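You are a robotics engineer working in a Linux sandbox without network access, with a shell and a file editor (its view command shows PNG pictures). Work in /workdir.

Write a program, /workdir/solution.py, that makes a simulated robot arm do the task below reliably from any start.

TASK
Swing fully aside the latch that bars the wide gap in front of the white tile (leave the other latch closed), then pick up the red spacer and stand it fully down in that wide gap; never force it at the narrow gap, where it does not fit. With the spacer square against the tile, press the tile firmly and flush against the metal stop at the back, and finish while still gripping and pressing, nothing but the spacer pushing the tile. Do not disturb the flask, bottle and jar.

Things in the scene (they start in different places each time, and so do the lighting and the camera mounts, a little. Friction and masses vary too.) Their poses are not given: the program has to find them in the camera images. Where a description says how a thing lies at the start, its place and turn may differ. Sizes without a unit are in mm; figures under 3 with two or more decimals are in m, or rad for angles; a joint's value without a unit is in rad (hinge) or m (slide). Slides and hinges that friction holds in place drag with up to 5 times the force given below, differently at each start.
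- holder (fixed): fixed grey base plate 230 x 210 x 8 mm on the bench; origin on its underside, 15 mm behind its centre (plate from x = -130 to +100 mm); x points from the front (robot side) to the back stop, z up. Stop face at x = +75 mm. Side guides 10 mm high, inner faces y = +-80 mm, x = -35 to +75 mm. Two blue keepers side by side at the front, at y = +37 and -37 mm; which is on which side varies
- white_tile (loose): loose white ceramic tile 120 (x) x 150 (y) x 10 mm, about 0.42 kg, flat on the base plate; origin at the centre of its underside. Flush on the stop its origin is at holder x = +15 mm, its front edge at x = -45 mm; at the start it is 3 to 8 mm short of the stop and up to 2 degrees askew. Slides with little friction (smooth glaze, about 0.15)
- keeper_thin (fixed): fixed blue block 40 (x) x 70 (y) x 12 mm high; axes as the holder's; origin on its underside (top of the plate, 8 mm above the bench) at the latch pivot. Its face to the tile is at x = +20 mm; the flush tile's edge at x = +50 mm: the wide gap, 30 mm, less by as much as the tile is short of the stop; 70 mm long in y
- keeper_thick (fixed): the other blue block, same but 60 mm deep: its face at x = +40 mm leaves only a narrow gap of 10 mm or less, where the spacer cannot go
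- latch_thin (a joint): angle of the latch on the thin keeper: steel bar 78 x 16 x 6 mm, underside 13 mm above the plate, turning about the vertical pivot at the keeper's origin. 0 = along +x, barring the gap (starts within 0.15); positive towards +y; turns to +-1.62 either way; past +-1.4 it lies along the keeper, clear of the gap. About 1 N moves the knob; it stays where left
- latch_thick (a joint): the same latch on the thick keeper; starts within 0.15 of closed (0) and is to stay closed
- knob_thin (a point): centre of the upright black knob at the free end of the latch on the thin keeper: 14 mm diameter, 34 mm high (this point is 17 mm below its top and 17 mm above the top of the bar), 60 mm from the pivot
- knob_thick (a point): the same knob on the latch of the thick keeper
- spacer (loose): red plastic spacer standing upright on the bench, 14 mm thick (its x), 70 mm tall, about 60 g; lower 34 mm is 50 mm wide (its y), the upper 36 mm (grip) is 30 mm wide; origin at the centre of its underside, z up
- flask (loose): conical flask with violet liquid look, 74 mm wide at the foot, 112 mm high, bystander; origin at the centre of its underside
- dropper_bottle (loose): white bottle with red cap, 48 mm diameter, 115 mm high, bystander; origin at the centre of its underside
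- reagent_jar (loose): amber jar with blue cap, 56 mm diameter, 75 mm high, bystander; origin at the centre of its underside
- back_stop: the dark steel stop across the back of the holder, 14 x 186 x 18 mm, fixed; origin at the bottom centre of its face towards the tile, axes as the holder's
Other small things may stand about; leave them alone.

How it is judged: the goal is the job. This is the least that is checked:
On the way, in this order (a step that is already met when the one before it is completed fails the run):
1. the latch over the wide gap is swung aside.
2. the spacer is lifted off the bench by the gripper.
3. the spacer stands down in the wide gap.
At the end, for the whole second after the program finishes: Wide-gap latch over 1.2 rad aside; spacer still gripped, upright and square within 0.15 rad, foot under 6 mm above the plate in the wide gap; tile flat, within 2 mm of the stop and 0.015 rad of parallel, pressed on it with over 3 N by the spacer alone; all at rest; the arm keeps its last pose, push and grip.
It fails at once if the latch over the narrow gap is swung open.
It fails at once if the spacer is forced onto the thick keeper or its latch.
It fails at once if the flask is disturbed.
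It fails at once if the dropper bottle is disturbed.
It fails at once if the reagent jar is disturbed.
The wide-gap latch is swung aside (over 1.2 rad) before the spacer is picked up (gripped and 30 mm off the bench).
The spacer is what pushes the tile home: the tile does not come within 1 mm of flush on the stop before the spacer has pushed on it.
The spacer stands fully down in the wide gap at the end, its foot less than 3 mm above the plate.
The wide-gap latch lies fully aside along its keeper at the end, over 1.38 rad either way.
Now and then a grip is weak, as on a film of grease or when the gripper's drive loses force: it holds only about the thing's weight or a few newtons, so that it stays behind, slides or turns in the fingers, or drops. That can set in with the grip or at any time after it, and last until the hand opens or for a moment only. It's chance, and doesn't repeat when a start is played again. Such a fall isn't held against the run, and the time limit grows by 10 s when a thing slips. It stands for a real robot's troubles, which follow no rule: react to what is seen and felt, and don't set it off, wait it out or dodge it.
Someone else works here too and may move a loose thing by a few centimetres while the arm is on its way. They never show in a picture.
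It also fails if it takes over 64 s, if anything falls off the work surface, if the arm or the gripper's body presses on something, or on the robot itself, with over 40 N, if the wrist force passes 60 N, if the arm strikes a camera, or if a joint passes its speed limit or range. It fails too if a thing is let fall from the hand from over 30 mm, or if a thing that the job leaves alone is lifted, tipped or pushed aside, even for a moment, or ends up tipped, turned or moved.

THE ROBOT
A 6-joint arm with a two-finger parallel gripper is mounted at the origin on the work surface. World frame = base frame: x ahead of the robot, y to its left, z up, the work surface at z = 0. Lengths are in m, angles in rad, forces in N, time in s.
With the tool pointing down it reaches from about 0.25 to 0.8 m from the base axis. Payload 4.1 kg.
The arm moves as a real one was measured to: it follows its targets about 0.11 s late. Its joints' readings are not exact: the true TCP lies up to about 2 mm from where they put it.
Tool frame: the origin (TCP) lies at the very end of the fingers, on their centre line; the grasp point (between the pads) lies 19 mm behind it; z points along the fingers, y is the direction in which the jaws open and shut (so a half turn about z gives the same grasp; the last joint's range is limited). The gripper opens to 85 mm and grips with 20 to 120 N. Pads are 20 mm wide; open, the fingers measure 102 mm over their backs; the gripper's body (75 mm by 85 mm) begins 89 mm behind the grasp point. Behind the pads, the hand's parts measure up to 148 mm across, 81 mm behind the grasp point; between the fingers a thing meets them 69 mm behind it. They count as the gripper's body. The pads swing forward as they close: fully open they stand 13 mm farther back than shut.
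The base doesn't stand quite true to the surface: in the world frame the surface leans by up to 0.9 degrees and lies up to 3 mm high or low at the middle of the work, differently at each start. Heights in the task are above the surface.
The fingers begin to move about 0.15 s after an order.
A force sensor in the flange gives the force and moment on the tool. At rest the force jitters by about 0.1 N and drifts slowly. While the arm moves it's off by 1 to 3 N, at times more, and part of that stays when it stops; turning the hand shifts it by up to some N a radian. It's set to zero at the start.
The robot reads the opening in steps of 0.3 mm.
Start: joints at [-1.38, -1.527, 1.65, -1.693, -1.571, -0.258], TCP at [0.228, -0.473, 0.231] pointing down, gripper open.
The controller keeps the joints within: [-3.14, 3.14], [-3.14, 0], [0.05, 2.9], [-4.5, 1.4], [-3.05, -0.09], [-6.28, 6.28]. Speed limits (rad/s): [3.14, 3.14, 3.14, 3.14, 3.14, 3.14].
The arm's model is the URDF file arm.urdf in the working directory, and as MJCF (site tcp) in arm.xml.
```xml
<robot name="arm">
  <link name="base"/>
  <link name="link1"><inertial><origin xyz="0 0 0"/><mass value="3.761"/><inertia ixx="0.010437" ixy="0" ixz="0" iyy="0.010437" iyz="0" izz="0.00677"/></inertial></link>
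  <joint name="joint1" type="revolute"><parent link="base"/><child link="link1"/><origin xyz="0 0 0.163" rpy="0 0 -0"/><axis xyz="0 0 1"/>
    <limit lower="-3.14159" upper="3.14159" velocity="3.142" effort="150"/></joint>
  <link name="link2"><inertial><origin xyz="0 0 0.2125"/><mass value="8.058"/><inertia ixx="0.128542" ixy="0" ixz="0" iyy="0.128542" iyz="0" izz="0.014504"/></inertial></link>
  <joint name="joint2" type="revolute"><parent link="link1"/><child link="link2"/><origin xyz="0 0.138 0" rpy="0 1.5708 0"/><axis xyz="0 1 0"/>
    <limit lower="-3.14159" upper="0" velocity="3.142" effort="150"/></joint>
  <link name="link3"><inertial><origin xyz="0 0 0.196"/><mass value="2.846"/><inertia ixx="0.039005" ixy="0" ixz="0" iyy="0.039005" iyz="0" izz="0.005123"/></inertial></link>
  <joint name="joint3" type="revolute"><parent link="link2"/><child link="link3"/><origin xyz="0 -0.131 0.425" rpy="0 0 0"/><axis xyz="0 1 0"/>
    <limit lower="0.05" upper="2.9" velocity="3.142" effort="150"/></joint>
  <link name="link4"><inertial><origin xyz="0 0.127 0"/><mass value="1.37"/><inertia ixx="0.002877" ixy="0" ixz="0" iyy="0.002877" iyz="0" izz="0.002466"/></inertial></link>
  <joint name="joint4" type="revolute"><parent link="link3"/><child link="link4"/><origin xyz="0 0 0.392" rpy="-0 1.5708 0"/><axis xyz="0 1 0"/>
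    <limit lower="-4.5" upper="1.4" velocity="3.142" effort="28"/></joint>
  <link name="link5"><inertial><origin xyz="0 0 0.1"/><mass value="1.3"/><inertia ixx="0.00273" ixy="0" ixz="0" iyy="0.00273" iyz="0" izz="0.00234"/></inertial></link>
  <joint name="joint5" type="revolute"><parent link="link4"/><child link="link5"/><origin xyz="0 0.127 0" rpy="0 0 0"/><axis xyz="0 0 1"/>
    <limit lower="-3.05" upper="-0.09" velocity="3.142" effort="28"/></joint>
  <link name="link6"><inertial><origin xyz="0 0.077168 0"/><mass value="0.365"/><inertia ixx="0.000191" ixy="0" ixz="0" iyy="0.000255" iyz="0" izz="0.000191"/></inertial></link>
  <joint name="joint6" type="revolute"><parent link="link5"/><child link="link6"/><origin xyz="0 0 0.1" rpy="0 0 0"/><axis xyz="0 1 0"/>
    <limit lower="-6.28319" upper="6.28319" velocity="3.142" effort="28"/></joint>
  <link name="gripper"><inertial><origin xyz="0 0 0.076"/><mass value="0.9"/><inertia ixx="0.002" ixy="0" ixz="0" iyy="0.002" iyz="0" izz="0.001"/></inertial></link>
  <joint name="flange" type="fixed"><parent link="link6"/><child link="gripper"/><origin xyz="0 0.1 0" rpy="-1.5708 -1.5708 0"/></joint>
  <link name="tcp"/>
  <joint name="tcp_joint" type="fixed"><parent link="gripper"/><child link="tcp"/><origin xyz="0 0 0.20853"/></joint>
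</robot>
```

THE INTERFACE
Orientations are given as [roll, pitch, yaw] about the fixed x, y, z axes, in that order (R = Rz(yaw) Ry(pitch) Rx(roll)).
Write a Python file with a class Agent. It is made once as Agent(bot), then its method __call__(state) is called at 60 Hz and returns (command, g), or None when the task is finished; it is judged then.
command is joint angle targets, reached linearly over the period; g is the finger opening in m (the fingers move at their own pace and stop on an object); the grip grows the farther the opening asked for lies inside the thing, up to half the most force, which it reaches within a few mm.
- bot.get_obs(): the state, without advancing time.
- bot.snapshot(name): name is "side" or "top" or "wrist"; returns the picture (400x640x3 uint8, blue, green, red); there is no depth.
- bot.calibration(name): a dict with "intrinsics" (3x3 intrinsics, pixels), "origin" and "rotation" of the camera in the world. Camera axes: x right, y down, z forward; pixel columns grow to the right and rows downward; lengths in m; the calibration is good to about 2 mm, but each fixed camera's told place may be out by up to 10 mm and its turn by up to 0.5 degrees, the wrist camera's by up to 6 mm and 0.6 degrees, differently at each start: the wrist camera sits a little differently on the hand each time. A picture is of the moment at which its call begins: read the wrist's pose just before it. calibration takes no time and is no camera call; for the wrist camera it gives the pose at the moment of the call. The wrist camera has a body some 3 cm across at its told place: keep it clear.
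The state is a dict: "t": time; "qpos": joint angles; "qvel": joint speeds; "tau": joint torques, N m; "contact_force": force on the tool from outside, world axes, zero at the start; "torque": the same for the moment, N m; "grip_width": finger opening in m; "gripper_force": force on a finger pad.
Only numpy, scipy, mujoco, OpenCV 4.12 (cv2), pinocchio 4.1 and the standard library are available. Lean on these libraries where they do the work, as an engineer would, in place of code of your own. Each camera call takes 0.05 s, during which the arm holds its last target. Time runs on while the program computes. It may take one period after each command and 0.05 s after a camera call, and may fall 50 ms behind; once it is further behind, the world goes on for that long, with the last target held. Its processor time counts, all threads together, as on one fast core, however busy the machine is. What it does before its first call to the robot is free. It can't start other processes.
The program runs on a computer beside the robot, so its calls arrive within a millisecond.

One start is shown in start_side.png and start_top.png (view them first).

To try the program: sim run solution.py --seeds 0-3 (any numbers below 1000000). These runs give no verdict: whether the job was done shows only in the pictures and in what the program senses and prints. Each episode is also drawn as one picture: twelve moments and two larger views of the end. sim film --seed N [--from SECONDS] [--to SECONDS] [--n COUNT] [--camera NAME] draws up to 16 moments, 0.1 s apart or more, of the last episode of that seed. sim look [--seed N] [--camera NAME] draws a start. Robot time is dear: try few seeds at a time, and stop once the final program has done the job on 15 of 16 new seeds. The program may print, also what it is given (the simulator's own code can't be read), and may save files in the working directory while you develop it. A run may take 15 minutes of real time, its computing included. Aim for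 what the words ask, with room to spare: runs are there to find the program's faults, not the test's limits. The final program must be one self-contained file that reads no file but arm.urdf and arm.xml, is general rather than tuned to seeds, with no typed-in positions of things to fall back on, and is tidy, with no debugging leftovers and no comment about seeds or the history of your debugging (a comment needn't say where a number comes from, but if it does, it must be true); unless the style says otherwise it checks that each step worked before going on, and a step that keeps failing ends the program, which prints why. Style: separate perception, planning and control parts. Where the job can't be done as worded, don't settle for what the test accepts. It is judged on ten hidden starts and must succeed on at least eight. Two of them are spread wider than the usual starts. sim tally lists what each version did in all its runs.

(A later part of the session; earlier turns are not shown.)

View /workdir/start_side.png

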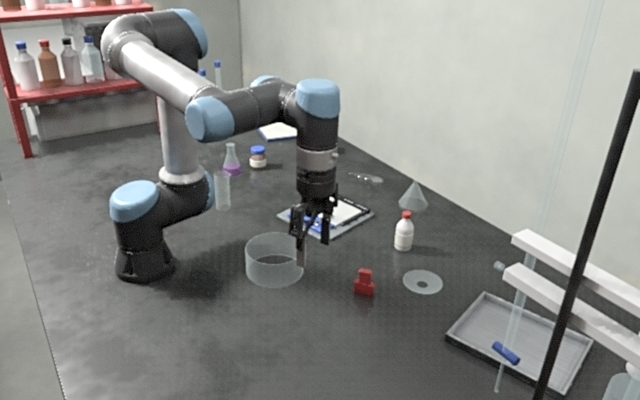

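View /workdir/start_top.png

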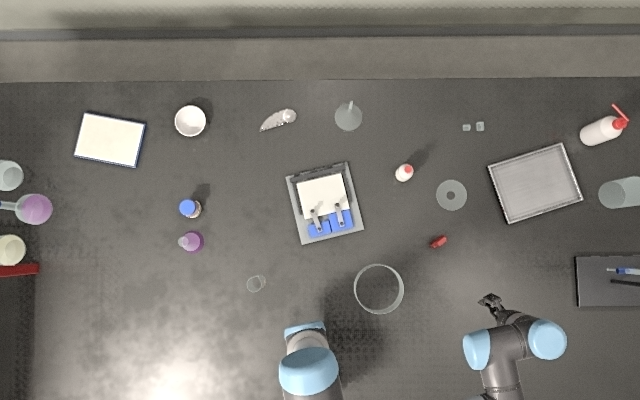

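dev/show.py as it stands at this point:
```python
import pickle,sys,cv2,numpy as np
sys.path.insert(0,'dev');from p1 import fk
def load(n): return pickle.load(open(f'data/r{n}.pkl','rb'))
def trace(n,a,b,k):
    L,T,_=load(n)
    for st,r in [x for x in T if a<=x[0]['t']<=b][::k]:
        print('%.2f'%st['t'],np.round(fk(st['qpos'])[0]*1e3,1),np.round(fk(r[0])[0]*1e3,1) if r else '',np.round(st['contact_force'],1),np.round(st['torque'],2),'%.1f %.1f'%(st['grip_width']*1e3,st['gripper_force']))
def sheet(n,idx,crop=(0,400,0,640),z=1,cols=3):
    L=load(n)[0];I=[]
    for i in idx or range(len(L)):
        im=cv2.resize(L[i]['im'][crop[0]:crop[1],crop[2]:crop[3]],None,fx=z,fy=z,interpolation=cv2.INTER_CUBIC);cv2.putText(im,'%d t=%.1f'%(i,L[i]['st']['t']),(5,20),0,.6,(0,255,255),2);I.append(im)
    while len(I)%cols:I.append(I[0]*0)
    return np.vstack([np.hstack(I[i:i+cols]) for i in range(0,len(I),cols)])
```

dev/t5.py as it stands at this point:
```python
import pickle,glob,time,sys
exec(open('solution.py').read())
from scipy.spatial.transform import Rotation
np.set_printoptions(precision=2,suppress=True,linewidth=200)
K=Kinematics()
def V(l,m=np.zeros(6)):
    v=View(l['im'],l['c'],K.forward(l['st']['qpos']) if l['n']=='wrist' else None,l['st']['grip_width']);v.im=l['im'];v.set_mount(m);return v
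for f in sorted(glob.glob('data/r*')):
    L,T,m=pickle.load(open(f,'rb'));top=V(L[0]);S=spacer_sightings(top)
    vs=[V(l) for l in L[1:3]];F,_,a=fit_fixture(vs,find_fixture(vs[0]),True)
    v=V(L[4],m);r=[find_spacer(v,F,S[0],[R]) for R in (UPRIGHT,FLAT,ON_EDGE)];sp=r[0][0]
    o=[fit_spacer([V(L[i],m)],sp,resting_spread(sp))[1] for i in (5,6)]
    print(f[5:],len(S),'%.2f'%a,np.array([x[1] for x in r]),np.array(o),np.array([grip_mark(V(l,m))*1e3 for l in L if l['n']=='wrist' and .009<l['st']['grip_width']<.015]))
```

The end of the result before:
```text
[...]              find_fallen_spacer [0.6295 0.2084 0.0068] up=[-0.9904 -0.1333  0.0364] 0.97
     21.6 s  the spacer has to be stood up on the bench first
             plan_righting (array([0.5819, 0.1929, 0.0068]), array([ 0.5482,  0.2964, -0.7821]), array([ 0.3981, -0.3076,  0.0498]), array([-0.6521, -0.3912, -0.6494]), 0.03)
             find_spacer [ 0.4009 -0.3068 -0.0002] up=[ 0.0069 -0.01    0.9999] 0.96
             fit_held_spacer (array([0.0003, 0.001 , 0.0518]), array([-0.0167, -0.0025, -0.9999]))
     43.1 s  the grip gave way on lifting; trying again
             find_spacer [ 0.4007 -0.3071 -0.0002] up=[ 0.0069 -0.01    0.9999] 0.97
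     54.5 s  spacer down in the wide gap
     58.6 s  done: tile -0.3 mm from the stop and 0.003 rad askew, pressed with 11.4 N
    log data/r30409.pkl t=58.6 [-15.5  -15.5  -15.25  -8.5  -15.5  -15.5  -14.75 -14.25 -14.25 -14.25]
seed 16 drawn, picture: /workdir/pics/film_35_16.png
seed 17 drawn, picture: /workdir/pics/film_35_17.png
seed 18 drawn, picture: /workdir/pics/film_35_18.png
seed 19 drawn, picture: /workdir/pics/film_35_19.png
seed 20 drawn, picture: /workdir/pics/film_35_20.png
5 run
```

```bash
cd /workdir; cat > dev/t7.py <<'E'
exec(open('dev/t5.py').read().split("for f in sorted")[0])
sys.path.insert(0,'dev');from show import *
L,T,m=load(78634)
vs=[V(l) for l in L[1:3]];F,_,a=fit_fixture(vs,find_fixture(vs[0]),True);F.latches[0]=1.54
print(F.tile*1e3)
H0=inverse(planar(z=.036,yaw=np.pi/2)@DOWN)
for i in (10,11,12,13,19,20,21):
    v=V(L[i],m);F,_,a=fit_fixture([v],F,in_front=spacer_parts(v.tool@H0));print(i,L[i]['st']['t'],F.tile*1e3,F.latches,a,(inverse(F.frame)@v.tool)[:3,3]*1e3,yaw_of(inverse(F.frame)@v.tool)*1e3+1570.8)
cv2.imwrite('m.png',np.vstack([sheet(78634,[5,6,10,12,13,21]),sheet(3755,[9,10,11]),sheet(92327,[9,10,11])]))
trace(78634,22,30,12)
E
python dev/t7.py
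```

View /workdir/m.png

```text
[ 11.0964  -0.4966 -19.185 ]
10 19.875 [ 11.0021  -0.4542 -17.6201] [1.5396 0.133 ] 0.9402985074626866 [-60.7733  36.623   70.0193] -14.024188888776962
11 22.175 [ 11.0161  -0.4258 -16.9321] [1.5447 0.1307] 0.916058394160584 [-60.7531  36.6791  42.2661] -14.094114233386563
12 26.025 [13.7368 -1.3903  3.1468] [1.5701 0.131 ] 0.8255813953488372 [-51.1068  33.1041  42.5523] -12.851378490395064
13 28.375 [13.8507 -1.3748  5.2858] [1.5934 0.1315] 0.8412698412698413 [-51.0032  29.2011  42.6896] -12.36375376993783
19 34.7417 [13.5676 -1.3958  0.9634] [1.5525 0.1324] 0.90234375 [-59.4548  36.3747  71.0148] -35.747040422245846
20 36.9083 [13.5321 -1.3831  1.6158] [1.5419 0.1327] 0.8837209302325582 [-59.586   36.4538  44.0958] -35.83907710472772
21 40.5583 [15.0496 -1.3885  4.2168] [1.5609 0.1309] 0.8423076923076923 [-51.5327  32.9613  44.3539] -34.907932076798716
Traceback (most recent call last):
  File "/workdir/dev/t7.py", line 9, in <module>
    cv2.imwrite('m.png',np.vstack([sheet(78634,[5,6,10,12,13,21]),sheet(3755,[9,10,11]),sheet(92327,[9,10,11])]))
                                                                  ~~~~~^^^^^^^^^^^^^^^^
  File "/workdir/dev/show.py", line 9, in sheet
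    L=load(n)[0];I=[]
      ~~~~^^^
  File "/workdir/dev/show.py", line 3, in load
    def load(n): return pickle.load(open(f'data/r{n}.pkl','rb'))
                                    ~~~~^^^^^^^^^^^^^^^^^^^^^^^
FileNotFoundError: [Errno 2] No such file or directory: 'data/r3755.pkl'
```

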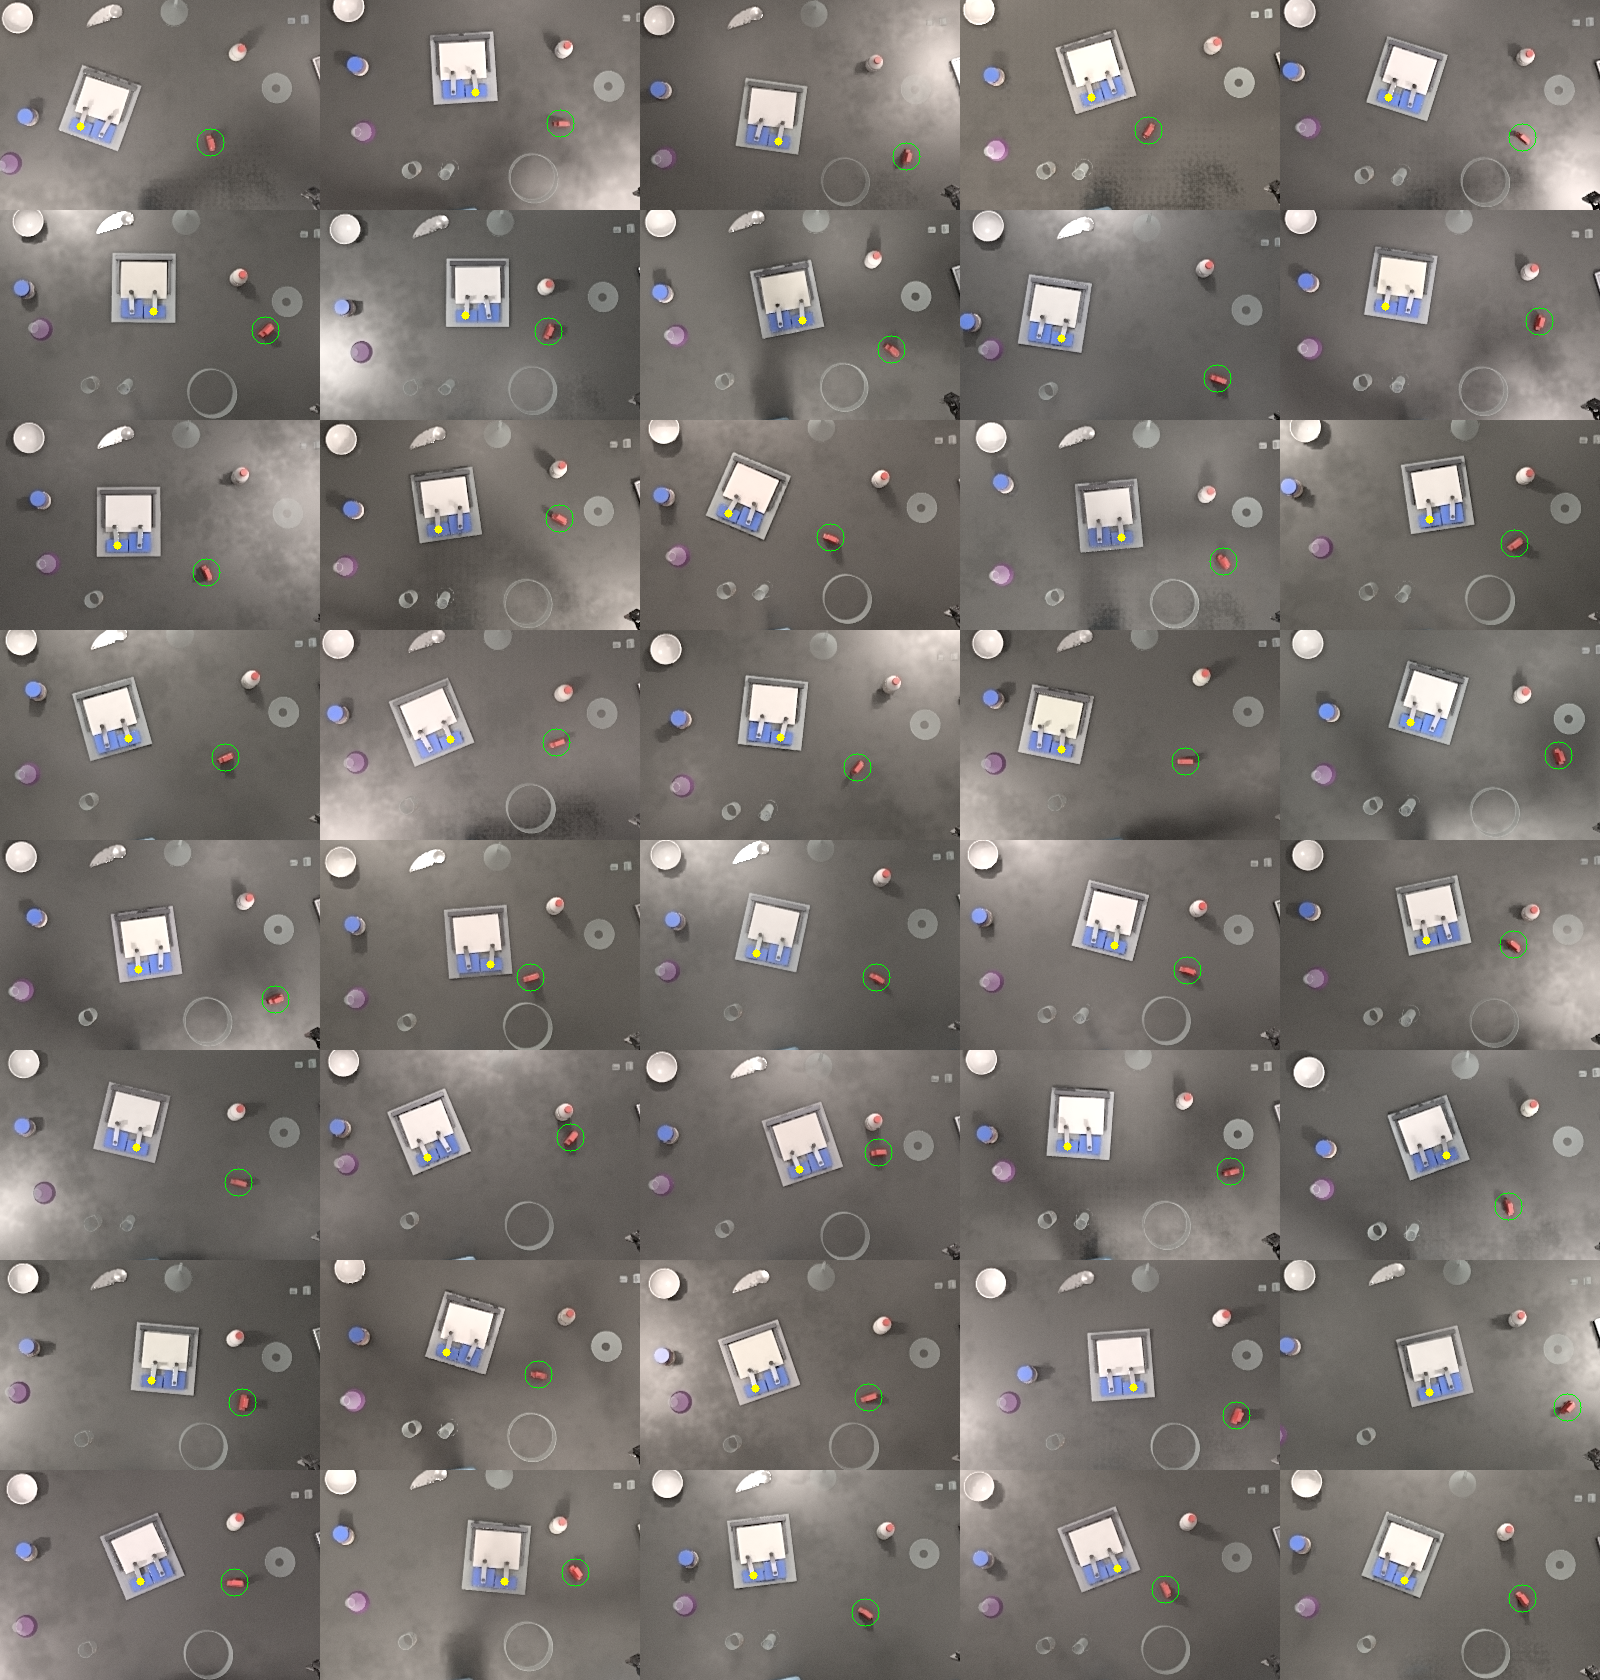

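```bash
cd /workdir; sed -i "s/sheet(3755/sheet('03755'/" dev/t7.py; cat >> dev/t7.py <<'E'
L,T,m=load(78634);ims=[]
F.tile[:]=(.0137,-.0014,.003)
for i in (12,19,21):
    v=V(L[i],m);F,_,a=fit_fixture([v],F,in_front=spacer_parts(v.tool@H0));im=cv2.resize(v.im,None,fx=2,fy=2,interpolation=cv2.INTER_CUBIC)
    P=F.parts()+[(HAND,T,c) for _,T,c in spacer_parts(v.tool@H0)]
    for k,p,e,nn in match_edges(v,P,4):
        for a,b in zip(e,v.project(transform(P[k][1],p))):
            cv2.circle(im,tuple((a*2+1).astype(int)),2,(0,0,255),-1);cv2.circle(im,tuple((b*2+1).astype(int)),1,(0,255,0),-1)
    ims.append(im[:700,200:900])
cv2.imwrite('m2.png',np.hstack(ims))
E
python dev/t7.py | tail -40
```

View /workdir/m.png

View /workdir/m2.png

View /workdir/pics/film_35_18.png

```text
22.01 [491.5 145.   41.6] [491.6 145.   40.9] [ 0.3  0.5 -0.8] [0.01 0.03 0.01] 11.3 59.9
22.26 [491.7 145.   41.5] [491.6 145.   41.8] [0.  0.1 0.5] [ 0.09 -0.02  0.  ] 11.3 60.1
22.46 [491.6 145.   42. ] [491.6 145.   42.1] [-0.3  0.1 -1. ] [0.01 0.02 0.01] 11.3 59.9
22.66 [492.  145.1  42. ] [492.9 145.3  42.1] [ 0.3  0.3 -0.7] [0.01 0.03 0.  ] 11.3 59.9
22.86 [493.5 145.5  42. ] [494.4 145.8  42.1] [-0.1  0.6 -0.7] [0.01 0.02 0.01] 11.3 59.9
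23.06 [495.  145.9  42. ] [496.  146.2  42.1] [-0.4  0.3 -0.8] [0.02 0.02 0.  ] 11.3 59.9
23.26 [496.5 146.4  42. ] [497.5 146.6  42.1] [-0.5  0.1 -0.9] [0.02 0.02 0.01] 11.3 59.9
23.46 [498.  146.8  42. ] [499.  147.1  42.1] [-1.6  0.3 -1. ] [-0.03  0.23 -0.01] 11.3 59.9
23.66 [499.5 147.2  42. ] [500.6 147.5  42.2] [-1.3  0.  -0.5] [-0.2   0.47 -0.03] 11.3 59.9
23.86 [500.3 147.4  41.7] [500.4 147.3  41.8] [-5.3 -2.1  0.1] [-0.66  1.72  0.06] 11.3 59.9
24.06 [500.3 147.   41.6] [501.2 146.7  41.8] [-4.4 -0.8  1. ] [-0.23  1.42  0.07] 11.3 60.1
24.26 [500.9 146.3  41.6] [502.  146.   41.8] [-7.2 -0.8  3.7] [-0.4   2.37  0.13] 11.3 60.4
24.46 [501.4 145.7  41.6] [502.4 145.3  41.9] [-9.9 -0.4  6.6] [-0.2   3.18  0.18] 11.3 60.7
24.66 [501.6 145.3  41.6] [502.8 144.6  41.9] [-11.2   0.6   8.2] [0.18 3.78 0.21] 11.3 60.8
24.86 [501.9 144.5  41.6] [503.  144.1  42. ] [-12.1   0.9   9.1] [0.2  4.01 0.23] 11.3 60.7
25.06 [501.9 144.2  41.7] [503.2 144.1  42.3] [-9.6  0.6  2.7] [-0.1   3.19  0.19] 11.3 60.3
25.26 [502.  144.2  41.7] [503.4 144.2  42.4] [-10.7   0.3   2.9] [-0.13  3.58  0.21] 11.3 60.2
25.46 [502.1 144.3  41.8] [503.5 144.2  42.4] [-11.5   0.4   2.7] [-0.14  3.74  0.21] 11.3 60.2
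25.66 [502.1 144.3  41.8] [503.6 144.2  42.5] [-11.7   0.2   2.5] [-0.18  3.84  0.22] 11.3 60.1
25.86 [502.1 144.3  41.8] [503.6 144.2  42.5] [-12.2   0.2   2.3] [-0.21  3.91  0.21] 11.3 60.1
26.11 [502.1 144.3  41.8] [503.6 144.2  42.5] [-12.1  -0.1   2.3] [-0.23  3.93  0.22] 11.3 60.1
26.31 [502.2 144.1  41.8] [503.8 143.7  42.5] [-12.3  -0.1   2.3] [-0.2   3.95  0.22] 11.3 60.1
26.51 [502.4 143.4  41.8] [504.1 142.9  42.5] [-12.4  -0.5   2.5] [-0.19  4.04  0.23] 11.3 60.1
26.71 [502.7 142.7  41.8] [504.3 142.1  42.5] [-11.8  -0.4   2.8] [-0.18  4.1   0.21] 11.3 60.1
26.91 [502.9 141.9  41.8] [504.5 141.4  42.5] [-12.9  -0.1   3.3] [-0.18  4.14  0.24] 11.3 60.1
27.11 [503.1 141.1  41.8] [504.7 140.6  42.5] [-12.2  -0.7   2.3] [-0.19  4.02  0.22] 11.3 60.1
27.31 [503.3 140.5  41.8] [504.8 140.4  42.6] [-11.9  -0.2   2.3] [-0.2   3.98  0.21] 11.3 60.1
27.51 [503.3 140.5  41.8] [504.9 140.4  42.6] [-11.8  -0.1   2.1] [-0.2   4.09  0.22] 11.3 60.1
27.71 [503.3 140.5  41.8] [504.9 140.4  42.6] [-12.1  -0.5   2.1] [-0.22  4.16  0.23] 11.3 60.1
27.91 [503.4 140.5  41.8] [504.9 140.4  42.6] [-12.3  -0.1   2.1] [-0.21  4.17  0.23] 11.3 60.0
28.11 [503.4 140.5  41.8] [505.  140.4  42.6] [-12.6  -0.2   1.9] [-0.22  4.19  0.22] 11.3 60.0
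28.31 [503.4 140.5  41.8] [505.  140.4  42.6] [-12.4  -0.1   2. ] [-0.22  4.23  0.22] 11.3 60.0
28.56 [503.4 140.5  41.8] [503.5 140.   42.6] [-12.4  -0.    2. ] [-0.23  4.22  0.23] 11.3 60.0
28.76 [502.2 139.7  42.4] [502.1 139.6  42.6] [-0.  -0.  -1.6] [-0.02  0.11  0.  ] 11.3 60.0
28.96 [502.  139.6  42.6] [502.1 139.6  42.6] [ 0.4 -0.1 -1.2] [0.01 0.04 0.  ] 11.3 60.0
29.16 [502.1 139.6  42.6] [502.1 139.6  42.6] [ 0.3  0.  -0.3] [ 0.01  0.03 -0.01] 37.7 0.0
29.36 [502.  139.6  42.8] [502.1 139.6  48.8] [ 0.1  0.2 -1.2] [ 0.01  0.03 -0.01] 37.9 0.0
29.56 [501.9 139.6  64.1] [502.1 139.6  86.4] [-0.1 -0.2 -0.4] [0.01 0.03 0.01] 37.9 0.0
29.76 [502.5 139.7  91. ] [502.1 140.4  94.6] [-0.2  0.2  0.2] [-0.    0.02  0.01] 37.9 0.0
29.96 [501.8 144.8 105.7] [502.1 154.6 131.3] [-1.2 -1.5 -1.1] [-0.07  0.03  0.01] 37.9 0.0
```

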